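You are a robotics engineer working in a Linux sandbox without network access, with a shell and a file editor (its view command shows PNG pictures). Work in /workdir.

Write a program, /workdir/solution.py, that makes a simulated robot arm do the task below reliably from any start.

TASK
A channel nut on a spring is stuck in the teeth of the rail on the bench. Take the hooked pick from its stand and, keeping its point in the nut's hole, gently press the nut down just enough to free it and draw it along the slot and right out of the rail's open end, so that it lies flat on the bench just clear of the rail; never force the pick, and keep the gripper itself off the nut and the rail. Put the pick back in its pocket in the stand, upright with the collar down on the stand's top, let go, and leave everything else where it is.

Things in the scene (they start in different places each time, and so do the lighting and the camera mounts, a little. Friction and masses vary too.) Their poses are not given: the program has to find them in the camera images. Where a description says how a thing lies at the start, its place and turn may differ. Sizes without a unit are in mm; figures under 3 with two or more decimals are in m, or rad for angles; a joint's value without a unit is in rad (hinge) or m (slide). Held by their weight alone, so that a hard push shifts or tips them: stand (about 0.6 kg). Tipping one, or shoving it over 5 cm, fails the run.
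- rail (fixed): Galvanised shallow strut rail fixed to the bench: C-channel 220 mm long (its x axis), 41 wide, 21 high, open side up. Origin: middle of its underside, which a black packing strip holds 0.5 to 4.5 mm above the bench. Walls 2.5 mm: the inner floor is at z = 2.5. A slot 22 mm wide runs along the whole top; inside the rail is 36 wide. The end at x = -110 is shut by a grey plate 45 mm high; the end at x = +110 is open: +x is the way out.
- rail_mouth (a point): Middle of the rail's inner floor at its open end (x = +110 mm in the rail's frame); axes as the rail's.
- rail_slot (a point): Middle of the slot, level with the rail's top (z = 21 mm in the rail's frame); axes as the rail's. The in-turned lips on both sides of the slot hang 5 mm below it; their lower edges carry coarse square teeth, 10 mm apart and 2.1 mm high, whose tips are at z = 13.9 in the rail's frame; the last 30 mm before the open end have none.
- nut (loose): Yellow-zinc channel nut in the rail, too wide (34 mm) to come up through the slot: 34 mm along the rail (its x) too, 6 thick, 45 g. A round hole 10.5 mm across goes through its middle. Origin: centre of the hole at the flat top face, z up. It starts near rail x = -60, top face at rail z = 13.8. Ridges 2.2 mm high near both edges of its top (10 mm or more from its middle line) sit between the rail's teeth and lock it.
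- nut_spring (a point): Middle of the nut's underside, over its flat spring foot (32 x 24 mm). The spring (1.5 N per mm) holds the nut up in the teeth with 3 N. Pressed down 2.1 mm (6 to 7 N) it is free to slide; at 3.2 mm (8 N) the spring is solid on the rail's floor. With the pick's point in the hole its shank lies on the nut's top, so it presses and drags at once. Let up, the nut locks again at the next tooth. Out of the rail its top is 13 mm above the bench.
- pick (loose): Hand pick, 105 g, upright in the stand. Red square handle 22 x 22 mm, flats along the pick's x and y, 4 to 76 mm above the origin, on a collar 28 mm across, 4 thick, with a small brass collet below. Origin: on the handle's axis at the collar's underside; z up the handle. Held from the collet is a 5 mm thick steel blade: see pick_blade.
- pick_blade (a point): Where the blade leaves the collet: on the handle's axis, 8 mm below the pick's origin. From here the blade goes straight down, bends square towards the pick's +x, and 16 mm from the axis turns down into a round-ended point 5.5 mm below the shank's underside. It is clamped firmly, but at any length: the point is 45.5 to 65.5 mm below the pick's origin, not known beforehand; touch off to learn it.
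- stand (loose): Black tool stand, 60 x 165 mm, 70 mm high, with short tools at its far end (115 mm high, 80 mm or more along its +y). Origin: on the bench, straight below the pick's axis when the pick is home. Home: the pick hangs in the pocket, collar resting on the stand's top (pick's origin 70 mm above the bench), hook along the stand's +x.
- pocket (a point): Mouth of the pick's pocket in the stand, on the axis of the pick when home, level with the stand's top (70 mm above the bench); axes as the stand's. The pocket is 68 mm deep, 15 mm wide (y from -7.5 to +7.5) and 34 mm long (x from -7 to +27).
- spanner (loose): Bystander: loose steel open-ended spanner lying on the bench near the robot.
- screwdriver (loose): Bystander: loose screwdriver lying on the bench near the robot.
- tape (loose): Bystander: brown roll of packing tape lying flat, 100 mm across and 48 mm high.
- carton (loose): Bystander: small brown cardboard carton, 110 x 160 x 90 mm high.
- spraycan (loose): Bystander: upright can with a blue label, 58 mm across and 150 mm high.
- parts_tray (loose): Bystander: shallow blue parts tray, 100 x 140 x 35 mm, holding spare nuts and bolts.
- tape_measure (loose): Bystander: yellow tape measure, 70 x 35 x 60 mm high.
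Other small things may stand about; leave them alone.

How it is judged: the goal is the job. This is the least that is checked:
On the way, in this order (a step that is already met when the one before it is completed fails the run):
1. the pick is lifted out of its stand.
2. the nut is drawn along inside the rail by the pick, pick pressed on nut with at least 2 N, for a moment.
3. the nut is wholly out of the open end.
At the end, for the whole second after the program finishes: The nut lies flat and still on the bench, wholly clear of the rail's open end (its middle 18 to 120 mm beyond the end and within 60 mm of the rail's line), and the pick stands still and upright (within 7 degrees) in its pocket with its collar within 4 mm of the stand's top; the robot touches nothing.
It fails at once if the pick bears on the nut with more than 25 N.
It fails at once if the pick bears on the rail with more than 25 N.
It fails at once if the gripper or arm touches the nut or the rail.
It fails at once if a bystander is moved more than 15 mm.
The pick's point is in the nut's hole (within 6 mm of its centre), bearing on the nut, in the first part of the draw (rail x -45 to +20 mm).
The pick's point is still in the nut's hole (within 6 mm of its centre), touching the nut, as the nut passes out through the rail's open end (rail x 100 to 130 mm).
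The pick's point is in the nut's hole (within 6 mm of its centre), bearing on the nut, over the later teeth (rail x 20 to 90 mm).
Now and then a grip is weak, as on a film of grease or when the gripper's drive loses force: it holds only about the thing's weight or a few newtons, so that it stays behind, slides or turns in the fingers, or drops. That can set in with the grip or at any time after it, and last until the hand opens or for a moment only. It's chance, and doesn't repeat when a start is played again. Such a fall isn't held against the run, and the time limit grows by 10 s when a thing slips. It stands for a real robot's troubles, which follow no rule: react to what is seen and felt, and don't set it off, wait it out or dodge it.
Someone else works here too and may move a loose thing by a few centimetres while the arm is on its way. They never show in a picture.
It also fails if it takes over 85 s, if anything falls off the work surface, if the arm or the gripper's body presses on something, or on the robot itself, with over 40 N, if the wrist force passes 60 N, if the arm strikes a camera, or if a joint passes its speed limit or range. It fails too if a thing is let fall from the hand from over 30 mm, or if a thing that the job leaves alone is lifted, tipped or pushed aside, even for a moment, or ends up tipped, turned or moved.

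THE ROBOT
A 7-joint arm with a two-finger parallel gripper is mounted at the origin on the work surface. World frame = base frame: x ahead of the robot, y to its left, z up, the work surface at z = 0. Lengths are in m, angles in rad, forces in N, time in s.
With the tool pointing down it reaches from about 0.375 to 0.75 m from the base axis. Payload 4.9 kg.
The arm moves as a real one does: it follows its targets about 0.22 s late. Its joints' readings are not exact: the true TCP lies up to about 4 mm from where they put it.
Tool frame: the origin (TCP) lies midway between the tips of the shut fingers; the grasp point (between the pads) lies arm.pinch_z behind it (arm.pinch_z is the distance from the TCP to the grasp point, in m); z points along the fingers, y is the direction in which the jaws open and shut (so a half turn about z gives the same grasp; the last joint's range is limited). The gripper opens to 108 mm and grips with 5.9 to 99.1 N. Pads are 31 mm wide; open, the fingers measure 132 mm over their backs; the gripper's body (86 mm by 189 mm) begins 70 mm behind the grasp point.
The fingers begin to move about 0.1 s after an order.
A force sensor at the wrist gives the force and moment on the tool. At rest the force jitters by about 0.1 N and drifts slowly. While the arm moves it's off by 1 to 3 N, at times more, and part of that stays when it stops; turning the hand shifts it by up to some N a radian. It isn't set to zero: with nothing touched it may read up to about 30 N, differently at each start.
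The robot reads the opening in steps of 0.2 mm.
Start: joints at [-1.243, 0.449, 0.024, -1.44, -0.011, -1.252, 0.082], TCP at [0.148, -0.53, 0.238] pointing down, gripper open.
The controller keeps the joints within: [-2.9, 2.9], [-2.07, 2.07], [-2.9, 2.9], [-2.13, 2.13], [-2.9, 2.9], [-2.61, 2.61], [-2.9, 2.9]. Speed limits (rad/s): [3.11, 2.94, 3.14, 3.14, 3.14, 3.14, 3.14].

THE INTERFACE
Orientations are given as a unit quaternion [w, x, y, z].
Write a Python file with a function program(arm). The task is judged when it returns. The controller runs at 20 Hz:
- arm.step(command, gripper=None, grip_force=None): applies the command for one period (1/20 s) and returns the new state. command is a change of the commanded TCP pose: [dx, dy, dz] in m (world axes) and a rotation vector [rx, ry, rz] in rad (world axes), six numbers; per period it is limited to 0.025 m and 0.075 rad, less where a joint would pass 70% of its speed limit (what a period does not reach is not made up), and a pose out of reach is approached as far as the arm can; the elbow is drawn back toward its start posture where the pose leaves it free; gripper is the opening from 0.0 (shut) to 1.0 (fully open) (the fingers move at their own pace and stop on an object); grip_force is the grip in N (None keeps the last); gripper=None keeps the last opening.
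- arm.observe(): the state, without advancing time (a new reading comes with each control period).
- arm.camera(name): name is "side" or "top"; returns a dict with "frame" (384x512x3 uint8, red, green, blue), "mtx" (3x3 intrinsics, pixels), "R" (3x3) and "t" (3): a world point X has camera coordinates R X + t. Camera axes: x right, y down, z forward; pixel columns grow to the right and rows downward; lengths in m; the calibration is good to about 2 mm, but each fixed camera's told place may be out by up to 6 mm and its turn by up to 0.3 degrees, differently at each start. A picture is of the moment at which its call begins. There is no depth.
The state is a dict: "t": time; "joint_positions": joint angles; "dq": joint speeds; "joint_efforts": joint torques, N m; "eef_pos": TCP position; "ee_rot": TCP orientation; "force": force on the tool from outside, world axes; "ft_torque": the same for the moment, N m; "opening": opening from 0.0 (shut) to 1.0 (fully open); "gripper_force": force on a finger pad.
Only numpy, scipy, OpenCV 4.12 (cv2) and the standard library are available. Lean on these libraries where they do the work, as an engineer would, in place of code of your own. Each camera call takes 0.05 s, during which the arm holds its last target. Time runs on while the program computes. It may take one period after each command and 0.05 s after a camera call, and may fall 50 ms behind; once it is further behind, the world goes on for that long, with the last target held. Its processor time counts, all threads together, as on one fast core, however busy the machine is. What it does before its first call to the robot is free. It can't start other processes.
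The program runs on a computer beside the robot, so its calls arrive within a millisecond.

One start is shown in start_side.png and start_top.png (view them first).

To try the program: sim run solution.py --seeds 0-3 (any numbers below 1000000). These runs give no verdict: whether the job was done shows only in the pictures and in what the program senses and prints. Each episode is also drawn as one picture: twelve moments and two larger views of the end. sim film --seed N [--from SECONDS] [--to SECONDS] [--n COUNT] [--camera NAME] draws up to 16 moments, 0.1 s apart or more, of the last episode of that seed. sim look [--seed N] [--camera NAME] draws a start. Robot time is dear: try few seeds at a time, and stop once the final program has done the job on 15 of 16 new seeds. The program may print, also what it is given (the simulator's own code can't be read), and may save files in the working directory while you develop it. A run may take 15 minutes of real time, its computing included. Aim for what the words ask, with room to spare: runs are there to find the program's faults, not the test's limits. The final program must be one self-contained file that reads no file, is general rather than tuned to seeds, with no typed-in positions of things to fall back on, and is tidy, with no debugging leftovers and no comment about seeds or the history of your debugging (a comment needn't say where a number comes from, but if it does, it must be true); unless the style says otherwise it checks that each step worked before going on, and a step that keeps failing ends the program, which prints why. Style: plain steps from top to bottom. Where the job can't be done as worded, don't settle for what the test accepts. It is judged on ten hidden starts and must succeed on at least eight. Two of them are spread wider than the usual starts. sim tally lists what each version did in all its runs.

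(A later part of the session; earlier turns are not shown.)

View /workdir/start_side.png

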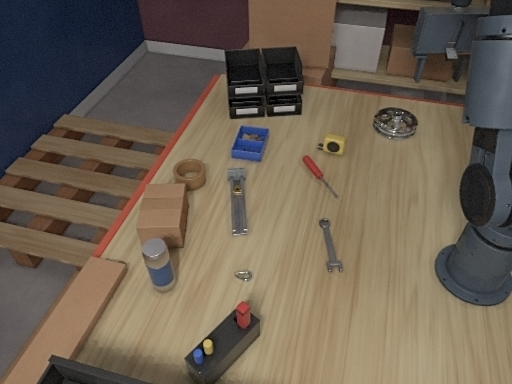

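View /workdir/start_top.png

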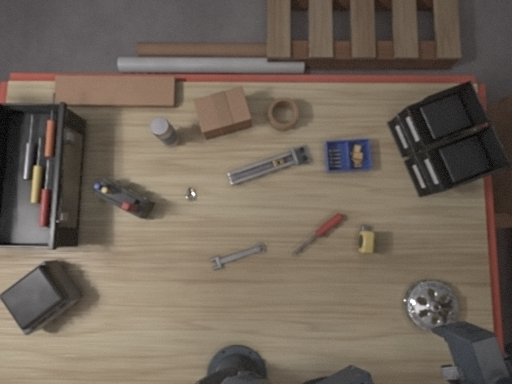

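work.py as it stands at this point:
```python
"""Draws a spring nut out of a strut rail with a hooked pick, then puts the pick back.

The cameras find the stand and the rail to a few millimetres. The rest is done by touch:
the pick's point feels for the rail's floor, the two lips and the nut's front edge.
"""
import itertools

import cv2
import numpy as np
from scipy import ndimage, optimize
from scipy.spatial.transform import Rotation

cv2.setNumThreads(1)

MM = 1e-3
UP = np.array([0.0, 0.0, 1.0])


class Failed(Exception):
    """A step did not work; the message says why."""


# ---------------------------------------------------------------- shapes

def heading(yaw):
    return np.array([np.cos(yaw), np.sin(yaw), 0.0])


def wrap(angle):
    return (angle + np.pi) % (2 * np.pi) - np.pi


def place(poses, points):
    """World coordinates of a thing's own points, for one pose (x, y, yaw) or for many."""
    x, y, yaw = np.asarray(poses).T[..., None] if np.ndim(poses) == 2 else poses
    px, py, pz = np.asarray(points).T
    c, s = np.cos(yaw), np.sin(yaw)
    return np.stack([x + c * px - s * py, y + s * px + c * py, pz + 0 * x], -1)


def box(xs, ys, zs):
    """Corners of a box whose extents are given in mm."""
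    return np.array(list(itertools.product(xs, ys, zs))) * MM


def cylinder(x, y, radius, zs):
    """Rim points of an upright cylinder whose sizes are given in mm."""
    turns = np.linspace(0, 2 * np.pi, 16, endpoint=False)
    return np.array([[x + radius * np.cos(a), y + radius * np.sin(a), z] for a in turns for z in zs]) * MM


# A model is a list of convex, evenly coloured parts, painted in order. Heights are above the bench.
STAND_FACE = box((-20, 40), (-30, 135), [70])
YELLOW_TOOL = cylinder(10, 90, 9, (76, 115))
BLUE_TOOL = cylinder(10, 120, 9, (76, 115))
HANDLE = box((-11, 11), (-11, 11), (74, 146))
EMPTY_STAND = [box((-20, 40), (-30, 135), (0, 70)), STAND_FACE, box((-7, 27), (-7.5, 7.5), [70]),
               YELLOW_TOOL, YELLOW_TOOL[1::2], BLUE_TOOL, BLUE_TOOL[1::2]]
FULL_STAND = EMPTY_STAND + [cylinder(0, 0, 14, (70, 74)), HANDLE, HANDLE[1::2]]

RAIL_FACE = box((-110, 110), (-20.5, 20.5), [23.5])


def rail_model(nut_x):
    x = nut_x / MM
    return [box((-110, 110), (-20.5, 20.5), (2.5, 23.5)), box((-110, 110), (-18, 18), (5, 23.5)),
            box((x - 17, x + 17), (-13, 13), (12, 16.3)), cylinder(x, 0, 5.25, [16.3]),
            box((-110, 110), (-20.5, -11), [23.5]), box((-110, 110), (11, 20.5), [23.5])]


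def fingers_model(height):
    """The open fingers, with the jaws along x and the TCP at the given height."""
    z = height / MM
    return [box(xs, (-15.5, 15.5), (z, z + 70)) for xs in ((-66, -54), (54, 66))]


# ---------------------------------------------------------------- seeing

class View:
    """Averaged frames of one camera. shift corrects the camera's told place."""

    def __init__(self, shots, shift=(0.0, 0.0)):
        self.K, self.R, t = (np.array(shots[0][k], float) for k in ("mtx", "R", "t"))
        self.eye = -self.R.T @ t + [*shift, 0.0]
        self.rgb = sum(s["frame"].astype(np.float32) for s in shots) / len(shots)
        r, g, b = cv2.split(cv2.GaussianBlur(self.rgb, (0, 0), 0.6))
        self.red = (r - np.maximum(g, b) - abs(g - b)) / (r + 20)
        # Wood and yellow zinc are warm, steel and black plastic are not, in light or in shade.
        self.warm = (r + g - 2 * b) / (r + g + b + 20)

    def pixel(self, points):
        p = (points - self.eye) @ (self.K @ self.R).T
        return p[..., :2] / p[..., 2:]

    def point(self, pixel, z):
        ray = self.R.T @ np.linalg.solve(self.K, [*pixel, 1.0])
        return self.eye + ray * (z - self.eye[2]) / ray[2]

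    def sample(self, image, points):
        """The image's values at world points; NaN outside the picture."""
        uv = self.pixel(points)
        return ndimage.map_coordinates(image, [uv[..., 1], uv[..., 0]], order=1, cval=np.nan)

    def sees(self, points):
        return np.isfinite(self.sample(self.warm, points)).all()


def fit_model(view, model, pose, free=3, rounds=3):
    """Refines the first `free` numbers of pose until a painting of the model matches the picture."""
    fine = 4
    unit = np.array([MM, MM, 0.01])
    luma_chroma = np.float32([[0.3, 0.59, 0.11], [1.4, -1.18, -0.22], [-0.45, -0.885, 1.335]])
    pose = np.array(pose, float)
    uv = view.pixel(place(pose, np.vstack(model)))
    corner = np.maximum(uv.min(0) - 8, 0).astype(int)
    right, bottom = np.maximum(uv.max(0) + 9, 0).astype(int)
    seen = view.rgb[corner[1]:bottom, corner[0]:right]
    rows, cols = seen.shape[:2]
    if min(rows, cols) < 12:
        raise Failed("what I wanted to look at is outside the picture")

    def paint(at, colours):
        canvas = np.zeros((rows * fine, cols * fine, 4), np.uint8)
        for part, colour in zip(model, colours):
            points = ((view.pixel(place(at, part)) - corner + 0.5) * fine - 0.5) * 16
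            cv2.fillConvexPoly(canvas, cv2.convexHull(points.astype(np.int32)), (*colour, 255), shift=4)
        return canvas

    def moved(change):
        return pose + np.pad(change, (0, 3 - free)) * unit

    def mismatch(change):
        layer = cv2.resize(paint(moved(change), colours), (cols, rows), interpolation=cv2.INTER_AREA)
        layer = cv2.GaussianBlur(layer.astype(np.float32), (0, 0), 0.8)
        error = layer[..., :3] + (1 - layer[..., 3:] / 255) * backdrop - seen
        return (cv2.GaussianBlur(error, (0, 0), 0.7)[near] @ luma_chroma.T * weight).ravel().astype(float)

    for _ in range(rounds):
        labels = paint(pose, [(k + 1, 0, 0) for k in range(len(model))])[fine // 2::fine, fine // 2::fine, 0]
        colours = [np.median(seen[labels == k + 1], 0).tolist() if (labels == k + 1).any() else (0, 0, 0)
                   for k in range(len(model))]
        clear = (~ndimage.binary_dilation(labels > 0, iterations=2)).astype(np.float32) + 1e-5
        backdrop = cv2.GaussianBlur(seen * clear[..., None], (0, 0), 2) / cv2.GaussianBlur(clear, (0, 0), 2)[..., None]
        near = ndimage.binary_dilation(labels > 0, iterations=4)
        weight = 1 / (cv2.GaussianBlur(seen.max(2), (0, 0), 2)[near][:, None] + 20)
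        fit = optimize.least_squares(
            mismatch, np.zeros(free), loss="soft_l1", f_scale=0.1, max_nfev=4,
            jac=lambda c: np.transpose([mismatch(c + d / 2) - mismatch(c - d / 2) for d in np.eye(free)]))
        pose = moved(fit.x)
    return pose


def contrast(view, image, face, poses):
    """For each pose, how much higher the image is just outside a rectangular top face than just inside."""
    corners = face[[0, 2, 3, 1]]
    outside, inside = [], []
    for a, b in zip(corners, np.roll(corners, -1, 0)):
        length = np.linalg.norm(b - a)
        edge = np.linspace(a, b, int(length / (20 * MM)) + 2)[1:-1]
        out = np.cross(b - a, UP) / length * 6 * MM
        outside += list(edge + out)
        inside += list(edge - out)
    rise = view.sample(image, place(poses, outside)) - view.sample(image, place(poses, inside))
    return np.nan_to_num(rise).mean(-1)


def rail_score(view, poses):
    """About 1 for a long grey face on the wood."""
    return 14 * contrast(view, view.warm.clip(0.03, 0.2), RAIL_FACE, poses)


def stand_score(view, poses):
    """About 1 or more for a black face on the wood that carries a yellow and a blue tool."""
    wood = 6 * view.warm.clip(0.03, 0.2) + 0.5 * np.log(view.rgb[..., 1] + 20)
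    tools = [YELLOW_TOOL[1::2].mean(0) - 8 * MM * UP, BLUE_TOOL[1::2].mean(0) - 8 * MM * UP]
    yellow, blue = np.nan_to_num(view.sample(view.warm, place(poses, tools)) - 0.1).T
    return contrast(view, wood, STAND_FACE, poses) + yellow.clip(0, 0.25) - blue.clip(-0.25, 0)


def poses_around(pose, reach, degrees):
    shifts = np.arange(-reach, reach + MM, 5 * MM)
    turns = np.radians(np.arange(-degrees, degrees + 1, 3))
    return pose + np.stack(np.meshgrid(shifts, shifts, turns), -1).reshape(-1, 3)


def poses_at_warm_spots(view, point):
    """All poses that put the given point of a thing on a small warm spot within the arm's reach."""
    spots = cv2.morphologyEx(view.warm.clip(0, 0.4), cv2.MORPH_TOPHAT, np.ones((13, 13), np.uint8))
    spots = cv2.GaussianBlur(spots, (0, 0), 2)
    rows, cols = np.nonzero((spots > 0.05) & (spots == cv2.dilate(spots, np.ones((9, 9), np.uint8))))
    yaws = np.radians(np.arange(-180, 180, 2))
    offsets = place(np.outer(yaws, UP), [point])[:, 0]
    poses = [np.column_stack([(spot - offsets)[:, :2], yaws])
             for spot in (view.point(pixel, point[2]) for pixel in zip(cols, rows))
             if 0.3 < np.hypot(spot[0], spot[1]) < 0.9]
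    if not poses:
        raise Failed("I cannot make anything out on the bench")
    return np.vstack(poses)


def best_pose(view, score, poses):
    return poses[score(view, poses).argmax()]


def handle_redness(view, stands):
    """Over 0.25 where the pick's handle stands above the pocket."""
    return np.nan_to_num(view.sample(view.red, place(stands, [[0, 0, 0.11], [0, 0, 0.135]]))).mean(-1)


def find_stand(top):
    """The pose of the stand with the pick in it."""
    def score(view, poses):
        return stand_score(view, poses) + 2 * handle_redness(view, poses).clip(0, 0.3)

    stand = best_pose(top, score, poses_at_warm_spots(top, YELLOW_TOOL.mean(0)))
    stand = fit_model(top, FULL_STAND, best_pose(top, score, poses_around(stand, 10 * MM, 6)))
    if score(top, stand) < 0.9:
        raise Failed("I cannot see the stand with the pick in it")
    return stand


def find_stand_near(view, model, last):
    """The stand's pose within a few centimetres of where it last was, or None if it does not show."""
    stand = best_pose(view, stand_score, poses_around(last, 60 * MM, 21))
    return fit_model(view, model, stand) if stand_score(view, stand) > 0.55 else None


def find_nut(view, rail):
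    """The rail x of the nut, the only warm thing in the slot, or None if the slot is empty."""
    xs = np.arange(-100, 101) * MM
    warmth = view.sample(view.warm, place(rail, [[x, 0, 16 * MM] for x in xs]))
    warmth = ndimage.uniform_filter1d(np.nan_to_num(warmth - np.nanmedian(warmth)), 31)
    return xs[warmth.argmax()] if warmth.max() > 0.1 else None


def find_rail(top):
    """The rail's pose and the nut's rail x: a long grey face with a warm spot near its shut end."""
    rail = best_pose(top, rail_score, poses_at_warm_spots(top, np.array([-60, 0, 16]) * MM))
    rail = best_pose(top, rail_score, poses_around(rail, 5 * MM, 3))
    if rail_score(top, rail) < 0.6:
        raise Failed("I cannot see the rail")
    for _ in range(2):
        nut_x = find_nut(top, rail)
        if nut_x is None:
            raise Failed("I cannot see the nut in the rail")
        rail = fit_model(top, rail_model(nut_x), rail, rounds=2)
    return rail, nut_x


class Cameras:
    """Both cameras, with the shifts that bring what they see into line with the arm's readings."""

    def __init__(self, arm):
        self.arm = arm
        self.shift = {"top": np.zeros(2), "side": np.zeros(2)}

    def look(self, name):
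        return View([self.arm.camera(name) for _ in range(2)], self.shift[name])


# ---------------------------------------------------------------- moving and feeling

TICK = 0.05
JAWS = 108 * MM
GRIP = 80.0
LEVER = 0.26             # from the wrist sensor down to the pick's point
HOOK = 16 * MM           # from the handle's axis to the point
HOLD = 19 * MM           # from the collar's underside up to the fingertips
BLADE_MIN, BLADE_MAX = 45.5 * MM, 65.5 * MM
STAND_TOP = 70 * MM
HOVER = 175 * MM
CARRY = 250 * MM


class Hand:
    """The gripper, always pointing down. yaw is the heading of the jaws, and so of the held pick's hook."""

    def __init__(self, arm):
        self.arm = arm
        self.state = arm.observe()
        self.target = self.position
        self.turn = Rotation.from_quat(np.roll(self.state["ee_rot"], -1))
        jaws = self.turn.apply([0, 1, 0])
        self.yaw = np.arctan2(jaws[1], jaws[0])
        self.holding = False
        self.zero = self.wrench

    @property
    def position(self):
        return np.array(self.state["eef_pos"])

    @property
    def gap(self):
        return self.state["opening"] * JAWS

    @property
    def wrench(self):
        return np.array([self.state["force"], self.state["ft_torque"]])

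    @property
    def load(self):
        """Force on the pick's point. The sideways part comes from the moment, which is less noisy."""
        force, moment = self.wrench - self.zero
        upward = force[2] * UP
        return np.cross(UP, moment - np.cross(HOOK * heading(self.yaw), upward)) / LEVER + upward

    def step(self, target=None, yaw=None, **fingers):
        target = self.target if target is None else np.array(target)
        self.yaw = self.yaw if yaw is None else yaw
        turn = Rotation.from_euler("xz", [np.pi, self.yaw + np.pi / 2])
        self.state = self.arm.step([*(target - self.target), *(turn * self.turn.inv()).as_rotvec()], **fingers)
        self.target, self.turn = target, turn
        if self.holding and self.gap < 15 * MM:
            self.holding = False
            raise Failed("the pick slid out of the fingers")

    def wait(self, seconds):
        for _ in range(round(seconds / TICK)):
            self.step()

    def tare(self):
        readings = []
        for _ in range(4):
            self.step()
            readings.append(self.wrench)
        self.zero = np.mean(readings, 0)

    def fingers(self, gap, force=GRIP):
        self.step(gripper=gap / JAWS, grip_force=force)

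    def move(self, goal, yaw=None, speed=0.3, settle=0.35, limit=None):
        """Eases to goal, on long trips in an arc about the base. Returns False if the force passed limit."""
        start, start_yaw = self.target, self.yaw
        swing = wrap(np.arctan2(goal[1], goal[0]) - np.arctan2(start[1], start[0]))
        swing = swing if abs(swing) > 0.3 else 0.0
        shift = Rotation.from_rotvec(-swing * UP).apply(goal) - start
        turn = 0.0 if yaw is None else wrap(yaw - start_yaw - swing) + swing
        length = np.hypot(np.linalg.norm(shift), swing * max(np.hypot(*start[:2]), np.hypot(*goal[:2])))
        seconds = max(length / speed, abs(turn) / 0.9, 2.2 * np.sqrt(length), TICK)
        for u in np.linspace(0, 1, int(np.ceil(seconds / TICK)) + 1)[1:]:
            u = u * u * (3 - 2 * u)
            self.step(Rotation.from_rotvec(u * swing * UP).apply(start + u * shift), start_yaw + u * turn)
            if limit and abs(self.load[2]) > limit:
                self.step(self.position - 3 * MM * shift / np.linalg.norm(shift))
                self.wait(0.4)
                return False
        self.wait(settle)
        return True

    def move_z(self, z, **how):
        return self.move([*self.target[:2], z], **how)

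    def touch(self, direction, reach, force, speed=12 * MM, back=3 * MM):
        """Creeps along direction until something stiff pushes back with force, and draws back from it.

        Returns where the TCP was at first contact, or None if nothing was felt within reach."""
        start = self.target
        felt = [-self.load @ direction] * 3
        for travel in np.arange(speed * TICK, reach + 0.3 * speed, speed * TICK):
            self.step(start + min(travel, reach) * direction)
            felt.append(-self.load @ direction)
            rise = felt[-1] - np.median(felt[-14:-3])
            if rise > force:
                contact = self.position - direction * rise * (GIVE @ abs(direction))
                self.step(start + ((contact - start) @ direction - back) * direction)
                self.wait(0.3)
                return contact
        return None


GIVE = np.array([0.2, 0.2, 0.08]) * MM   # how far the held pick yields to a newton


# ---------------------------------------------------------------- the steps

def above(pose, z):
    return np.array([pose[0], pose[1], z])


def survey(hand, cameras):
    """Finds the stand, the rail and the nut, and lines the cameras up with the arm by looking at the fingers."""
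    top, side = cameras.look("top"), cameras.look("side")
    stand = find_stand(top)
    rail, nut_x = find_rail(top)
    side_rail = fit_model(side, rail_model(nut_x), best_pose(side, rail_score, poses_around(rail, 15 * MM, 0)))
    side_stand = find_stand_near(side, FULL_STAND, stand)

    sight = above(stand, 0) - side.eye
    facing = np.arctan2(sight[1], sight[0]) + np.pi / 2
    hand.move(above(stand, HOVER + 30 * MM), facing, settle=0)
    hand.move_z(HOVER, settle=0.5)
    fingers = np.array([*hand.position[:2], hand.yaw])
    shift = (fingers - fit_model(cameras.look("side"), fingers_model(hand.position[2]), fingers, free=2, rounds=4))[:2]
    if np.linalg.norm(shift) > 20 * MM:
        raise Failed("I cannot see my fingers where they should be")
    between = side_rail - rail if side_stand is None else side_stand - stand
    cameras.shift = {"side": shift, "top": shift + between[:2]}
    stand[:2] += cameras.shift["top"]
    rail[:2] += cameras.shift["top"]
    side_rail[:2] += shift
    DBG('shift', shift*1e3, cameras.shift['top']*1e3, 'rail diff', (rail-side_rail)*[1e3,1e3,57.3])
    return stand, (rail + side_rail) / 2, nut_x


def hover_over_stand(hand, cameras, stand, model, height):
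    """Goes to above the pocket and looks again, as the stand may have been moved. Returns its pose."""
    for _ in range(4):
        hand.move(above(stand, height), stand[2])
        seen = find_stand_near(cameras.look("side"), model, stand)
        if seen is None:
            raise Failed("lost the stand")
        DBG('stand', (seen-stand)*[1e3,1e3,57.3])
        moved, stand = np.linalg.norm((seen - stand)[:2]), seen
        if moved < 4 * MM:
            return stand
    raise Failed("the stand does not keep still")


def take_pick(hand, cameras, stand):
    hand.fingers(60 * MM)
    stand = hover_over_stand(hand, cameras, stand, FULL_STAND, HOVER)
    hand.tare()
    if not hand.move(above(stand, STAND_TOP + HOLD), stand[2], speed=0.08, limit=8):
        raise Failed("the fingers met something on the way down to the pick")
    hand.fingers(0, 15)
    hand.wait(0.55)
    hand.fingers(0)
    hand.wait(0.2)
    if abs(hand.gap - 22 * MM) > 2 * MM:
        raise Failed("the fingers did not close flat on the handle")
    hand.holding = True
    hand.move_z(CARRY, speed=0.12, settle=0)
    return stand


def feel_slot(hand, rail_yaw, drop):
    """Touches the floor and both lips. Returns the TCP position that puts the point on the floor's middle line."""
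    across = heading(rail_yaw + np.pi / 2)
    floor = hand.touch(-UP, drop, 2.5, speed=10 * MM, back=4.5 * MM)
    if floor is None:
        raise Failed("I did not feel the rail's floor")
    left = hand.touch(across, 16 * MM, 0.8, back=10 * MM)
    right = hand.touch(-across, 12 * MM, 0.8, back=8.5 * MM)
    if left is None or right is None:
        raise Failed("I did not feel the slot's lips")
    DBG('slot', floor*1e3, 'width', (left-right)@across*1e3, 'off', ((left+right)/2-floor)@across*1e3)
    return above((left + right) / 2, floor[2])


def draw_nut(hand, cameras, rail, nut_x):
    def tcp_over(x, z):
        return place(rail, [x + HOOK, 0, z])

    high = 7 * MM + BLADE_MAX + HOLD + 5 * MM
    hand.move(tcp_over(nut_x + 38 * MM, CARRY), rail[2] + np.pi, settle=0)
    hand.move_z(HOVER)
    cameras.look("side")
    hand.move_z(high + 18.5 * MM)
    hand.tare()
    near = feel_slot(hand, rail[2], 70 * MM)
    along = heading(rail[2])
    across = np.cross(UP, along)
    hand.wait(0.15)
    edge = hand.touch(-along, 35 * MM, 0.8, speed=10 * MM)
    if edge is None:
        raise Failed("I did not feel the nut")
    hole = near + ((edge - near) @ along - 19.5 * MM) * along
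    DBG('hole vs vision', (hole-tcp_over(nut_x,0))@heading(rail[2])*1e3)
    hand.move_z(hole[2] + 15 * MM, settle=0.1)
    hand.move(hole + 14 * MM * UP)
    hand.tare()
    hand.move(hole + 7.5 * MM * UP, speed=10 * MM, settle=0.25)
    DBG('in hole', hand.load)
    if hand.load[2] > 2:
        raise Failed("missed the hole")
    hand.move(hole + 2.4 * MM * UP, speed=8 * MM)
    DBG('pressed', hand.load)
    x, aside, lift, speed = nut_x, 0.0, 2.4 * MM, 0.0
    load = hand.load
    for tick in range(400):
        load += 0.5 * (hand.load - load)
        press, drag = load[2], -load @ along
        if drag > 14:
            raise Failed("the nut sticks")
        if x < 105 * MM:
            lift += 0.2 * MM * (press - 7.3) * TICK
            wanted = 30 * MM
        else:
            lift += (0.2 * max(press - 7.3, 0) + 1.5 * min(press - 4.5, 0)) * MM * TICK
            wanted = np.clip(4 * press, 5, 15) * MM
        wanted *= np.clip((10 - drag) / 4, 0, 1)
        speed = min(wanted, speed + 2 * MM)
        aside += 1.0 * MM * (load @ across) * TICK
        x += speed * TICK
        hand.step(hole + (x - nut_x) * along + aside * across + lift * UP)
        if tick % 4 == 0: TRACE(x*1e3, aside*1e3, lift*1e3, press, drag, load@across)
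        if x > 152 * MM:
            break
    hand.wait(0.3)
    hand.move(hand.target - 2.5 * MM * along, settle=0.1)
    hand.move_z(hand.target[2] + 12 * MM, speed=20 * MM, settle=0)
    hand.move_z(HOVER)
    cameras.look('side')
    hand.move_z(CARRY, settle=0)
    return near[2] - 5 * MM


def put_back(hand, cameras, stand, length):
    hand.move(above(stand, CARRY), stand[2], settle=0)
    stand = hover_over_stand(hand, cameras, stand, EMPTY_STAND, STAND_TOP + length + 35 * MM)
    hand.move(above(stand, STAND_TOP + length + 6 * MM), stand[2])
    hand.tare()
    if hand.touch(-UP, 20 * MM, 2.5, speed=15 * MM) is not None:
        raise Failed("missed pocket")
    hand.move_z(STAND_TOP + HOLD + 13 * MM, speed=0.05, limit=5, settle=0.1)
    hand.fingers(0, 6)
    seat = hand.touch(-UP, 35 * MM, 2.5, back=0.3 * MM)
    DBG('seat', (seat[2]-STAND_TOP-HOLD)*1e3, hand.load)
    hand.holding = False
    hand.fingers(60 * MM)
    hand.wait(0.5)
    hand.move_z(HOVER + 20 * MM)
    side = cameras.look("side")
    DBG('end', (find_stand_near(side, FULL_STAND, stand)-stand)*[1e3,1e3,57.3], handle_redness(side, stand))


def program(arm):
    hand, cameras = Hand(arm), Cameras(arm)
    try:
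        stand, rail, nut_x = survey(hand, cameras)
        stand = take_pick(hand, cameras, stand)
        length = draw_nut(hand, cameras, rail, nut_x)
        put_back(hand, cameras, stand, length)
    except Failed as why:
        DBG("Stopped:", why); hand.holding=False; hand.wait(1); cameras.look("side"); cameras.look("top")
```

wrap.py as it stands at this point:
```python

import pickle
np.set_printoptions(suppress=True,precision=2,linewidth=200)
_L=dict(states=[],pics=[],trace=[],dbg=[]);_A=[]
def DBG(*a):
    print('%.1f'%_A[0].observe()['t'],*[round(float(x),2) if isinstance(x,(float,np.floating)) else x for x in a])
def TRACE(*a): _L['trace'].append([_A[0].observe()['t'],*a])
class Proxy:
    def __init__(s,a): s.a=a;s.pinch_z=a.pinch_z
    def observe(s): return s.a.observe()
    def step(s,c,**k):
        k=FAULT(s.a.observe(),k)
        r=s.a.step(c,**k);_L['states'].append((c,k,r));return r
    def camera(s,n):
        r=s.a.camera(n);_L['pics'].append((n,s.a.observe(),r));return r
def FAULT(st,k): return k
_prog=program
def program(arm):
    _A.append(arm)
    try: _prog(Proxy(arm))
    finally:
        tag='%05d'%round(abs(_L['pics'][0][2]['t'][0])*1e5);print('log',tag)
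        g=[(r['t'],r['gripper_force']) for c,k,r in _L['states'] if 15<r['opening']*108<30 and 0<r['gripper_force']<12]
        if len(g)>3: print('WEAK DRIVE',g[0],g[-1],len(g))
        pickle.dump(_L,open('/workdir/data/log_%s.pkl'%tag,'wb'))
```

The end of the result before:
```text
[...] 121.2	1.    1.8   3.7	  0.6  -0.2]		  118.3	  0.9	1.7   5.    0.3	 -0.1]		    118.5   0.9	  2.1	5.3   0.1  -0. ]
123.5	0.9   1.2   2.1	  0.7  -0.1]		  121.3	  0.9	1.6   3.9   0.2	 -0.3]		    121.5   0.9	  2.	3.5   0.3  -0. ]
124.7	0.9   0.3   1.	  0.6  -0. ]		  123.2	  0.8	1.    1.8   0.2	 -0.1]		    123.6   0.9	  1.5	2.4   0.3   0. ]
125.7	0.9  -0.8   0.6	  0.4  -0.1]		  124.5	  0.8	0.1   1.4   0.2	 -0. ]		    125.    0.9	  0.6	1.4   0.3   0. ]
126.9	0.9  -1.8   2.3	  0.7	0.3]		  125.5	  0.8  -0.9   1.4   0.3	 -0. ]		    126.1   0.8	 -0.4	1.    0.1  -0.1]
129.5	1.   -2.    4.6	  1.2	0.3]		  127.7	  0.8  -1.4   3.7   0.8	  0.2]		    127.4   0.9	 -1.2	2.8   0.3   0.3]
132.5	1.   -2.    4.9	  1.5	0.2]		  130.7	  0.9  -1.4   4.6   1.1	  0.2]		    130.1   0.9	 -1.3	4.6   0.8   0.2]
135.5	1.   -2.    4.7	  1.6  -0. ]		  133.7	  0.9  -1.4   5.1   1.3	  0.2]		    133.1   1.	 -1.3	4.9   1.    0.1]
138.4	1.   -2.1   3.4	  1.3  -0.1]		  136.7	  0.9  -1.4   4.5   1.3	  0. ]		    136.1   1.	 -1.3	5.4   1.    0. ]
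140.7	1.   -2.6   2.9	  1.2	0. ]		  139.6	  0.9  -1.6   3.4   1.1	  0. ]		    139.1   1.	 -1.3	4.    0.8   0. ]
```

```bash
cd /workdir; python3 - <<'E'
s=open('work.py').read()
s=s[:s.index('# ---------------------------------------------------------------- moving')]
s=s.replace('import itertools\n','import itertools\nfrom dataclasses import dataclass\n')
s=s.replace('''UP = np.array([0.0, 0.0, 1.0])
''','''UP = np.array([0.0, 0.0, 1.0])

TICK = 0.05                  # control period
JAWS = 108 * MM              # full opening
LEVER = 0.26                 # from the wrist sensor down to the pick's point
LIGHT_GRIP, GRIP, FULL_GRIP = 6.0, 55.0, 99.0

HOOK = 16 * MM               # from the handle's axis to the point
HOLD = 19 * MM               # from the collar's underside up to the fingertips, as gripped
BLADE_MIN, BLADE_MAX = 45.5 * MM, 65.5 * MM
STAND_TOP = 70 * MM
FLOOR = 5 * MM               # the rail's inner floor above the bench, give or take 2 mm
LIPS = FLOOR + 18.5 * MM     # the rail's top
PAST_TEETH = 92 * MM         # rail x from which the nut can no longer lock
CLEAR = 152 * MM             # rail x to which the nut is drawn
PRESS = 7.3                  # frees the nut without squashing its spring solid

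HOVER = 175 * MM             # TCP height that clears the pick in its stand
CARRY = 250 * MM             # TCP height at which the held pick clears everything
''',1)
s=s.replace('''    return [box(xs, (-15.5, 15.5), (z, z + 70)) for xs in ((-66, -54), (54, 66))]''',
'''    finger = np.vstack([box((54, 62), (-15.5, 15.5), [z]), box((54, 66), (-15.5, 15.5), (z + 35, z + 70))])
    return [finger, finger * [-1, 1, 1]]''')
s=s.replace('''FULL_STAND = EMPTY_STAND + [cylinder(0, 0, 14, (70, 74)), HANDLE, HANDLE[1::2]]''','''PICK = [cylinder(0, 0, 14, (70, 74)), HANDLE, HANDLE[1::2]]
FULL_STAND = EMPTY_STAND + PICK''')
s=s.replace('''def place(poses''','''def above(pose, z):
    return np.array([pose[0], pose[1], z])


def distance(a, b):
    """Distance between two points or poses, seen from above."""
    return np.hypot(a[0] - b[0], a[1] - b[1])


def place(poses''',1)
s=s.replace("return fit_model(view, model, stand) if stand_score(view, stand) > 0.55","return fit_model(view, model, stand, rounds=5) if stand_score(view, stand) > 0.5")
s=s.replace('''    warmth = ndimage.uniform_filter1d(np.nan_to_num(warmth - np.nanmedian(warmth)), 31)
    return xs[warmth.argmax()] if warmth.max() > 0.1 else None''','''    warmth = ndimage.uniform_filter1d(np.nan_to_num(warmth), 31)
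    return xs[warmth.argmax()] if warmth.max() > max(np.median(warmth), 0) + 0.09 else None''')
s=s.replace('''class Cameras:''','''def find_collar(side, tcp):
    """How far the held pick's collar shows below the TCP, to a few millimetres; 0 if it is hidden."""
    toward = above(side.eye - tcp, 0) / distance(side.eye, tcp)
    depths = np.arange(80) * MM
    face = tcp + 12 * MM * toward + np.outer(np.arange(-12, 13, 2) * MM, np.cross(UP, toward))
    red = np.nan_to_num(side.sample(side.red, face - depths[:, None, None] * UP)).max(1) > 0.15
    runs, _ = ndimage.label(red)
    return depths[runs == runs[:35].max()].max() if red[:35].any() else 0.0


class Cameras:''')
s+='''# ---------------------------------------------------------------- moving and feeling

class Hand:
    """The gripper, always pointing down. yaw is the heading of the jaws, and so of the held pick's hook."""

    def __init__(self, arm):
        self.arm = arm
        self.state = arm.observe()
        self.target = self.position
        self.turn = Rotation.from_quat(np.roll(self.state["ee_rot"], -1))
        jaws = self.turn.apply([0, 1, 0])
        self.yaw = np.arctan2(jaws[1], jaws[0])
        self.zero = self.wrench
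        self.peak = 0.0          # largest force of the last touch
        self.holding = False     # the pick is between the fingers
        self.firm = False        # the present step needs a firm grip

    @property
    def position(self):
        return np.array(self.state["eef_pos"])

    @property
    def gap(self):
        return self.state["opening"] * JAWS

    @property
    def weak(self):
        return self.state["gripper_force"] < 0.7 * GRIP

    @property
    def wrench(self):
        return np.array([self.state["force"], self.state["ft_torque"]])

    @property
    def load(self):
        """Force on the pick's point. The sideways part comes from the moment, which is less noisy."""
        force, moment = self.wrench - self.zero
        upward = force[2] * UP
        return np.cross(UP, moment - np.cross(HOOK * heading(self.yaw), upward)) / LEVER + upward

    def step(self, target=None, yaw=None, **fingers):
        """One control period. Raises Failed if the pick is lost or a needed grip fades."""
        change = np.zeros(3) if target is None else target - self.target
        change = change / max(1.0, np.linalg.norm(change) / (24 * MM))
        self.yaw = self.yaw if yaw is None else yaw
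        turn = Rotation.from_euler("xz", [np.pi, self.yaw + np.pi / 2])
        self.state = self.arm.step([*change, *(turn * self.turn.inv()).as_rotvec()], **fingers)
        self.target, self.turn = self.target + change, turn
        if self.holding and self.gap < 15 * MM:
            self.holding = self.firm = False
            raise Failed("the pick slid out of the fingers")
        if self.firm and self.weak:
            self.firm = False
            self.step(self.position, gripper=0.0, grip_force=FULL_GRIP)
            raise Failed("the grip has lost its force")

    def wait(self, seconds):
        for _ in range(round(seconds / TICK)):
            self.step()

    def tare(self):
        readings = []
        for _ in range(4):
            self.step()
            readings.append(self.wrench)
        self.zero = np.mean(readings, 0)

    def fingers(self, gap, force=GRIP):
        self.step(gripper=gap / JAWS, grip_force=force)

    def move(self, goal, yaw=None, speed=0.3, settle=0.35, limit=None):
        """Eases to goal, on long trips in an arc about the base. Stops and returns False if pushed up past limit."""
        start, start_yaw = self.target, self.yaw
        swing = wrap(np.arctan2(goal[1], goal[0]) - np.arctan2(start[1], start[0]))
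        swing = swing if abs(swing) > 0.3 else 0.0
        shift = Rotation.from_rotvec(-swing * UP).apply(goal) - start
        turn = 0.0 if yaw is None else wrap(yaw - start_yaw - swing) + swing
        length = np.hypot(np.linalg.norm(shift), swing * max(np.hypot(*start[:2]), np.hypot(*goal[:2])))
        seconds = max(length / speed, abs(turn) / 0.9, 2.2 * np.sqrt(length), TICK)
        for u in np.linspace(0, 1, int(np.ceil(seconds / TICK)) + 1)[1:]:
            u = u * u * (3 - 2 * u)
            self.step(Rotation.from_rotvec(u * swing * UP).apply(start + u * shift), start_yaw + u * turn)
            if limit and self.load[2] > limit:
                self.step(self.position + 3 * MM * UP)
                self.wait(0.4)
                return False
        self.wait(settle)
        return not limit or self.load[2] < limit

    def move_z(self, z, **how):
        return self.move(above(self.target, z), **how)

    def touch(self, direction, reach, force, speed=12 * MM, back=3 * MM):
        """Creeps along direction until something pushes back, and draws back from it.

        A push is a sudden rise by force, or a lasting one by half of it. Returns where
        the TCP was at contact, or None if nothing was felt within reach."""
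        give = np.array([0.2, 0.2, 0.08]) * MM   # how far the held pick yields to a newton
        start = self.target
        felt = [-self.load @ direction] * 6
        for travel in np.arange(speed * TICK, reach + 0.3 * speed, speed * TICK):
            self.step(start + min(travel, reach) * direction)
            felt.append(-self.load @ direction)
            free = np.median(felt[-25:-5])
            if felt[-1] > free + force or min(felt[-4:]) > free + force / 2:
                contact = self.position - direction * give * min(felt[-1] - free, 2 * force)
                self.peak = felt[-1] - free
                for _ in range(7):
                    self.step(start + ((contact - start) @ direction - back) * direction)
                    self.peak = max(self.peak, -self.load @ direction - free)
                return contact
        return None


# ---------------------------------------------------------------- the steps

@dataclass
class Scene:
    """What is known so far. Poses are (x, y, yaw) in the frame of the arm's own readings."""
    stand: np.ndarray
    rail: np.ndarray
    nut_x: float
    blade: float = BLADE_MAX     # the point lies at most this far below the collar
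    nut_out: bool = False

    def over_pocket(self, z):
        """The pocket has more room towards the hook, so the pick is kept a little to that side."""
        return place(self.stand, [1.5 * MM, 0, z])

    def over_rail(self, x, z, y=0.0):
        """TCP position that puts the point over rail x, with the handle towards the open end."""
        return place(self.rail, [x + HOOK, y, z])


def survey(hand, cameras):
    """Finds the stand, the rail and the nut, and lines the cameras up with the arm by looking at the fingers."""
    top, side = cameras.look("top"), cameras.look("side")
    stand = find_stand(top)
    rail, nut_x = find_rail(top)
    side_rail = fit_model(side, rail_model(nut_x), best_pose(side, rail_score, poses_around(rail, 15 * MM, 0)))
    side_stand = find_stand_near(side, FULL_STAND, stand)
    if side_stand is not None and distance(side_stand, stand) < 20 * MM:
        top_to_side = (side_stand - stand)[:2]
    else:
        top_to_side = (side_rail - rail)[:2]

    sight = np.arctan2(stand[1] - side.eye[1], stand[0] - side.eye[0])
    spot = above(stand, HOVER)
    if not side.sees(np.array([spot - 50 * MM * heading(sight)])):
        spot += 80 * MM * heading(sight)
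    hand.move(spot + 30 * MM * UP, sight + np.pi / 2, settle=0)
    hand.move(spot, settle=0.5)
    fingers = np.array([*hand.position[:2], hand.yaw])
    seen = fit_model(cameras.look("side"), fingers_model(hand.position[2]), fingers, free=2, rounds=6)
    if distance(seen, fingers) > 20 * MM:
        raise Failed("I cannot see the fingers where they should be")

    shift = (fingers - seen)[:2]
    cameras.shift = {"side": shift, "top": shift + top_to_side}
    stand[:2] += cameras.shift["top"]
    rail[:2] += cameras.shift["top"]
    side_rail[:2] += cameras.shift["side"]
    return Scene(stand, (rail + side_rail) / 2, nut_x)


def hover_over_stand(hand, cameras, scene, model, height):
    """Goes to above the pocket and makes sure that the stand is still there; follows it if it was moved."""
    for _ in range(3):
        hand.move(scene.over_pocket(height), scene.stand[2])
        seen = find_stand_near(cameras.look("side"), model, scene.stand)
        if seen is not None and distance(seen, scene.stand) < 5 * MM:
            return

        print("The stand does not show where it was; stepping aside to look from above.")
        hand.move_z(CARRY, settle=0)
        hand.move(Rotation.from_rotvec(-0.55 * UP).apply(hand.target), hand.yaw - 0.55, settle=0.2)
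        from_top, from_side = (find_stand_near(cameras.look(name), model, scene.stand) for name in ("top", "side"))
        if from_top is None and from_side is None:
            raise Failed("I cannot see the stand any more")
        both = from_top is not None and from_side is not None and distance(from_top, from_side) < 8 * MM
        if both:
            scene.stand = (from_top + from_side) / 2
        else:
            scene.stand = from_side if from_top is None else from_top
        hand.move(scene.over_pocket(CARRY), scene.stand[2], settle=0)
        if not both:
            hand.move_z(height)
            return
    raise Failed("the stand does not keep still")


def handle_offset(side, scene):
    """Where the handle shows, in the stand's frame, or None if the pick is not in the stand."""
    poses = poses_around(scene.stand, 5 * MM, 0)
    if handle_redness(side, poses).max() < 0.2:
        return None
    handle = fit_model(side, PICK, scene.stand, free=2, rounds=4)
    return place([0, 0, -scene.stand[2]], above(handle - scene.stand, 0))


def take_pick(hand, cameras, scene):
    """Grips the handle across the hook's direction, so that drawing pushes it flat on a pad, and lifts it out."""
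    hand.fingers(60 * MM)
    hand.move_z(max(hand.target[2], HOVER), settle=0)
    hover_over_stand(hand, cameras, scene, FULL_STAND, HOVER)
    grasp = scene.over_pocket(STAND_TOP + HOLD)
    side = cameras.look("side")
    if side.sees(place(scene.stand, HANDLE)):
        offset = handle_offset(side, scene)
        if offset is None:
            raise Failed("the pick is not in its stand")
        if offset[0] > 4 * MM:
            grasp = place(scene.stand, [offset[0], 0, grasp[2]])

    hand.tare()
    if not hand.move(grasp, speed=0.07, limit=6):
        raise Failed("the fingers met something on the way down to the pick")
    hand.fingers(0, 15)
    hand.wait(0.5)
    hand.fingers(0)
    hand.wait(0.2)
    if abs(hand.gap - 22 * MM) > 2 * MM:
        raise Failed("the fingers did not close flat on the handle")
    hand.holding = hand.firm = True
    hand.move_z(CARRY, speed=0.1, settle=0)


def longest_hold(hand, cameras):
    """An upper bound on how far the collar is below the TCP; the pick may have slid down."""
    return max(HOLD, find_collar(cameras.look("side"), hand.position)) + 8 * MM


def centre_between_walls(hand, across, play):
    """Touches the walls on both sides of the blade. Returns the TCP position midway, or None."""
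    start = hand.target
    first = hand.touch(across, play, 0.8, back=0.6 * play)
    if first is None:
        # If the pick gave way in the fingers, the opposite wall turns it back.
        hand.touch(-across, 1.5 * play, 0.8, speed=20 * MM)
    else:
        second = hand.touch(-across, 0.6 * play, 0.8, back=play / 2)
        if second is not None and abs((first - second) @ across - play) < 3 * MM:
            return (first + second) / 2
    hand.move(start, settle=0.2)
    return None


def feel_slot(hand, cameras, scene):
    """Touches off in the rail beside the nut. Returns a TCP position that puts the point on the floor's middle line."""
    x = scene.nut_x + (38 * MM if scene.nut_x < 45 * MM else -55 * MM)
    hand.move(scene.over_rail(x, CARRY), scene.rail[2] + np.pi, settle=0)
    hand.move_z(HOVER, settle=0.25)
    hold = longest_hold(hand, cameras)
    high = LIPS + scene.blade + hold + 3 * MM
    for y in (0, -9 * MM, 9 * MM):
        hand.move(scene.over_rail(x, high, y))
        hand.tare()
        floor = hand.touch(-UP, high - FLOOR - BLADE_MIN, 2.5, speed=10 * MM, back=4.5 * MM)
        DBG("floor", floor is not None and floor[2] * 1e3, "peak", hand.peak, "hold", hold * 1e3)
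        if floor is None or hand.peak < 4.5 or floor[2] < FLOOR + BLADE_MIN + HOLD - 8 * MM:
            raise Failed("the pick slid up in the fingers at the touch-off")
        maybe_on_lip = floor[2] > LIPS + BLADE_MIN + HOLD - 7 * MM
        middle = centre_between_walls(hand, heading(scene.rail[2] + np.pi / 2), 17 * MM)
        if middle is not None:
            DBG("off", (middle - floor) @ heading(scene.rail[2] + np.pi / 2) * 1e3)
            scene.blade = min(BLADE_MAX, floor[2] - FLOOR - HOLD + 3 * MM)
            return above(middle, floor[2])
        if not maybe_on_lip:
            break
        hand.move_z(high, settle=0.1)
    raise Failed("I did not feel the lips of the slot")


def feel_hole(hand, scene, slot):
    """Touches the nut's front edge. Returns the TCP position that would put the point on the floor under the hole."""
    along = heading(scene.rail[2])
    expected = scene.over_rail(scene.nut_x, slot[2])
    hole = slot + ((expected - slot) @ along) * along
    if scene.nut_x > 75 * MM:
        # No tooth holds the nut against a touch here; it lies where the pick left it.
        return hole
    if (hole - slot) @ along > 0:
        hand.move_z(slot[2] + 16 * MM, settle=0.1)
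        hand.move(hole + 32 * MM * along + 16 * MM * UP, settle=0.2)
        hand.move_z(slot[2] + 4.5 * MM, speed=20 * MM)
    hand.wait(0.15)
    edge = hand.touch(-along, 35 * MM, 0.8)
    if edge is None:
        raise Failed("I did not feel the nut")
    hole = slot + ((edge - slot) @ along - 19.5 * MM) * along
    DBG("hole vs vision", (hole - expected) @ along * 1e3)
    scene.rail[:2] += (hole - expected)[:2]
    return hole


def enter_hole(hand, scene, hole):
    """Lowers the point below the nut's top; only in the hole does that take no force. Returns the hole as found."""
    hand.move_z(hole[2] + 15 * MM, settle=0.1)
    for dx, dy in ((0, 0), (-4, 0), (4, 0), (0, -4), (0, 4)):
        spot = hole + place([0, 0, scene.rail[2]], [dx * MM, dy * MM, 0])
        hand.move(spot + 14 * MM * UP)
        hand.tare()
        if hand.move(spot + 7 * MM * UP, speed=10 * MM, settle=0.25, limit=2.5):
            return spot
        hand.move_z(hole[2] + 14 * MM, settle=0.1)
    raise Failed("the point did not go into the nut's hole")


def draw_nut(hand, scene, hole):
    """Presses the nut free and draws it out onto the bench, steering by the forces on the point."""
    along, across = heading(scene.rail[2]), heading(scene.rail[2] + np.pi / 2)
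    origin = hole - scene.nut_x * along
    x, y, z = scene.nut_x, 0.0, 2.2 * MM
    hand.move(hole + z * UP, speed=7 * MM, limit=11)
    if not 4 < hand.load[2] < 11:
        raise Failed("the nut's spring did not answer the press")

    load, wanted_press, speed, snags = hand.load, PRESS, 0.0, 0
    while x < CLEAR:
        load = (load + hand.load) / 2
        press, drag = load[2], -hand.load @ along
        reached = (hand.position - origin) @ along
        if press > 5 and drag < 4.5:
            scene.nut_x = max(scene.nut_x, min(reached - 2 * MM, PAST_TEETH))
        if reached > PAST_TEETH:
            hand.firm = False
        elif press < 3.5:
            raise Failed("the press on the nut gave way")

        if drag > (5 if reached < PAST_TEETH else 7):
            snags += 1
            if snags > 3:
                raise Failed("the nut keeps snagging")
            print("The nut snagged; easing back and trying again.")
            x, speed = reached - 3 * MM, 0.0
            if reached < PAST_TEETH:
                z, wanted_press = z - 0.3 * MM, wanted_press + 1
            hand.step(origin + x * along + y * across + z * UP)
            hand.wait(0.5)
            continue

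        if x < 105 * MM:
            rise, pace = 0.2 * (press - wanted_press), 15 if snags else 30
        else:
            # The nut tips off the rail's floor onto the bench: slow down and follow it down.
            rise, pace = 0.2 * max(press - PRESS, 0) + 1.5 * min(press - 4.5, 0), np.clip(4 * press, 5, 15)
        speed = min(pace * MM, speed + 2 * MM)
        x += speed * TICK
        y += (load @ across) * MM * TICK
        z = max(z + rise * MM * TICK, -4 * MM)
        hand.step(origin + x * along + y * across + z * UP)
        TRACE(x * 1e3, y * 1e3, z * 1e3, press, drag, load @ across)

    scene.nut_out = True
    hand.wait(0.2)
    hand.move(hand.target - 2.5 * MM * along, settle=0.1)


def lower_into_pocket(hand, scene, high, low):
    """Feeds the blade in, from TCP height high to low, trying a little aside if it lands on the rim."""
    for dx, dy in ((0, 0), (0, 6), (0, -6), (5, 0), (0, 12), (0, -12), (-5, 0)):
        if dx or dy:
            hand.move(scene.over_pocket(hand.target[2]) + place([0, 0, scene.stand[2]], [dx * MM, dy * MM, 0]))
        elif hand.target[2] > high:
            hand.move_z(high)
        if hand.touch(-UP, hand.target[2] - low, 2.5, speed=15 * MM, back=4 * MM) is None:
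            return
        DBG("rim", hand.target[2] * 1e3, hand.peak)
    raise Failed("the blade does not find the pocket")


def seat_collar(hand):
    """Lowers the collar onto the stand. Returns how much higher than as gripped it came to rest."""
    hand.touch(-UP, hand.target[2] - STAND_TOP - 8 * MM, 2.5, back=0.3 * MM)
    DBG("seat", (hand.target[2] - STAND_TOP - HOLD) * 1e3, hand.peak)
    return hand.target[2] - STAND_TOP - HOLD


def put_back(hand, cameras, scene):
    """Brings the pick home from wherever it is, lets go and rises clear."""
    hand.firm = False
    if distance(hand.target, scene.stand) > 12 * MM or hand.target[2] > HOVER + 20 * MM:
        if hand.target[2] < HOVER:
            hand.move_z(hand.target[2] + 12 * MM, speed=25 * MM, settle=0)
        hand.move_z(CARRY, speed=0.15, settle=0)
        hand.move(scene.over_pocket(CARRY), scene.stand[2], settle=0)
        hover_over_stand(hand, cameras, scene, EMPTY_STAND, CARRY - 40 * MM)
    else:
        hand.wait(0.4)

    if hand.position[2] - find_collar(cameras.look("side"), hand.position) > STAND_TOP + 4 * MM:
        collar_down = STAND_TOP + longest_hold(hand, cameras)
        lower_into_pocket(hand, scene, collar_down + scene.blade + 2 * MM, collar_down + 6 * MM)
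        if not hand.weak:
            # The collar lands hard on the stand unless the handle can slide in the fingers.
            hand.fingers(0, LIGHT_GRIP)
        if 5.5 * MM < seat_collar(hand) < 13 * MM:
            # That is the collet's length too high: it may be standing on the rim.
            hand.fingers(0)
            hand.move(hand.target + 10 * MM * UP + 2 * MM * heading(scene.stand[2]))
            centre_between_walls(hand, heading(scene.stand[2] + np.pi / 2), 10 * MM)
            hand.fingers(0, LIGHT_GRIP)
            seat_collar(hand)

    hand.holding = False
    hand.fingers(60 * MM, LIGHT_GRIP)
    hand.wait(0.5)
    if hand.gap < 40 * MM:
        raise Failed("the fingers do not open")
    hand.move_z(HOVER + 10 * MM)


def job_is_done(cameras, scene):
    """Looks whether the slot is empty and the handle stands over the pocket."""
    nut_x = find_nut(cameras.look("top"), scene.rail)
    if nut_x is not None and nut_x < PAST_TEETH:
        print("The nut is still in the rail.")
        scene.nut_x, scene.nut_out = nut_x, False
        return False
    side = cameras.look("side")
    if side.sees(place(scene.stand, HANDLE)):
        offset = handle_offset(side, scene)
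        DBG("home", offset is not None and offset * 1e3)
        if offset is None or distance(offset, (2 * MM, 0)) > 8 * MM:
            print("The pick does not stand properly in its pocket.")
            return False
    return True


def program(arm):
    hand, cameras = Hand(arm), Cameras(arm)
    try:
        scene = survey(hand, cameras)
        for _ in range(4):
            try:
                take_pick(hand, cameras, scene)
                if not scene.nut_out:
                    slot = feel_slot(hand, cameras, scene)
                    hole = feel_hole(hand, scene, slot)
                    hole = enter_hole(hand, scene, hole)
                    draw_nut(hand, scene, hole)
            except Failed as why:
                print(f"Starting again with a fresh grip: {why}.")
                DBG("at", hand.position * 1e3, "nut_x", scene.nut_x * 1e3)
            if hand.holding:
                put_back(hand, cameras, scene)
            if scene.nut_out and job_is_done(cameras, scene):
                print("Done: the nut is out of the rail and the pick is back in its stand.")
                return
        raise Failed("four tries were not enough")
    except Failed as why:
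        print(f"Stopped: {why}.")
'''
open('work.py','w').write(s)
w=open('wrap.py').read()
a=w.index("        g=[");b=w.index("        pickle.dump")
w=w[:a]+'''        cmd=0;last=0;g=[]
        for c,k,r in _L['states']:
            if k: cmd=k['grip_force'];last=r['t']
            if r['t']>last+.25 and 15<r['opening']*108<30 and 0<r['gripper_force']<.8*cmd: g.append((round(r['t'],1),cmd,round(r['gripper_force'],1)))
        if len(g)>1: print('WEAK DRIVE',g[0],g[min(6,len(g)-1)],g[-1])
'''+w[b:]
open('wrap.py','w').write(w)
E
cat work.py wrap.py > dbg.py; sim run dbg.py --seeds 11-18
```

```text
seed 11: ran (52.05 s, 0.55 s of it while the program computed)
  peaks (forces smoothed over 0.04 s; joint_speed as a share of its limit): {'wrist_N': 10.01, 'joint_speed': 0.26}
  printed:
    19.9 floor 72.15 peak 11.63 hold 27.0
    22.2 off -1.27
    24.7 hole vs vision -2.3
    48.9 seat 1.05 11.5
    50.7 home [ 1.92 -3.31  0.  ]
    Done: the nut is out of the rail and the pick is back in its stand.
    log 04344
seed 12: ran (52.33 s, 0.57 s of it while the program computed)
  peaks (forces smoothed over 0.04 s; joint_speed as a share of its limit): {'wrist_N': 12.12, 'joint_speed': 0.35}
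  printed:
    20.6 floor 70.13 peak 10.35 hold 27.0
    23.2 off 1.07
    25.6 hole vs vision -1.64
    49.1 seat 0.85 12.9
    51.0 home [ 4.22 -2.59  0.  ]
    Done: the nut is out of the rail and the pick is back in its stand.
    log 06894
seed 13: ran (66.14 s, 0.74 s of it while the program computed)
  peaks (forces smoothed over 0.04 s; joint_speed as a share of its limit): {'wrist_N': 10.66, 'joint_speed': 0.33}
  printed:
    Starting again with a fresh grip: the grip has lost its force.
    11.4 at [449.22 347.3  248.38] nut_x -57.0
    19.6 seat 3.51 12.74
    34.2 floor 82.61 peak 12.19 hold 27.0
    36.6 off -1.23
    39.2 hole vs vision -4.68
    63.0 seat 1.1 12.64
    64.8 home [ 1.95 -1.05  0.  ]
    Done: the nut is out of the rail and the pick is back in its stand.
    log 05012
seed 14: ran (51.65 s, 0.5 s of it while the program computed)
  peaks (forces smoothed over 0.04 s; joint_speed as a share of its limit): {'wrist_N': 11.45, 'joint_speed': 0.31}
  printed:
    19.6 floor 77.53 peak 8.11 hold 27.0
    22.2 off 1.58
    24.8 hole vs vision -4.02
    48.5 seat 1.02 12.87
    50.3 home [ 2.7  -2.77  0.  ]
    Done: the nut is out of the rail and the pick is back in its stand.
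    log 07812
seed 15: ran (51.93 s, 0.48 s of it while the program computed)
  peaks (forces smoothed over 0.04 s; joint_speed as a share of its limit): {'wrist_N': 11.92, 'joint_speed': 0.3}
  printed:
    19.4 floor 76.88 peak 7.77 hold 27.0
    21.8 off -0.96
    24.2 hole vs vision -1.02
    48.8 seat 1.06 13.46
    50.6 home [ 0.5  -2.96  0.  ]
    Done: the nut is out of the rail and the pick is back in its stand.
    log 05250
seed 16: ran (51.78 s, 0.53 s of it while the program computed)
  peaks (forces smoothed over 0.04 s; joint_speed as a share of its limit): {'wrist_N': 10.71, 'joint_speed': 0.28}
  printed:
    20.0 floor 75.21 peak 12.32 hold 27.0
    22.3 off -1.07
    24.8 hole vs vision -2.26
    48.6 seat 1.07 11.77
    50.4 home [ 1.79 -3.85  0.  ]
    Done: the nut is out of the rail and the pick is back in its stand.
    log 03876
seed 17: ran (51.89 s, 0.54 s of it while the program computed)
  peaks (forces smoothed over 0.04 s; joint_speed as a share of its limit): {'wrist_N': 8.24, 'joint_speed': 0.27}
  printed:
    18.4 floor 89.77 peak 9.44 hold 27.0
    20.9 off 0.95
    23.2 hole vs vision -0.43
    48.7 seat -11.0 1.98
    50.5 home [ 2.9  -3.56  0.  ]
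    Done: the nut is out of the rail and the pick is back in its stand.
    log 04895
seed 18: ran (51.51 s, 0.51 s of it while the program computed)
  peaks (forces smoothed over 0.04 s; joint_speed as a share of its limit): {'wrist_N': 10.64, 'joint_speed': 0.37}
  printed:
    19.5 floor 75.05 peak 7.48 hold 27.0
    21.7 off -3.16
    24.2 hole vs vision -2.74
    48.4 seat 1.05 12.31
    50.2 home [ 1.87 -2.71  0.  ]
    Done: the nut is out of the rail and the pick is back in its stand.
    log 05876
seed 11 drawn, picture: /workdir/pics/film_28_11.png
seed 12 drawn, picture: /workdir/pics/film_28_12.png
seed 13 drawn, picture: /workdir/pics/film_28_13.png
seed 14 drawn, picture: /workdir/pics/film_28_14.png
seed 15 drawn, picture: /workdir/pics/film_28_15.png
seed 16 drawn, picture: /workdir/pics/film_28_16.png
seed 17 drawn, picture: /workdir/pics/film_28_17.png
seed 18 drawn, picture: /workdir/pics/film_28_18.png
8 run
```

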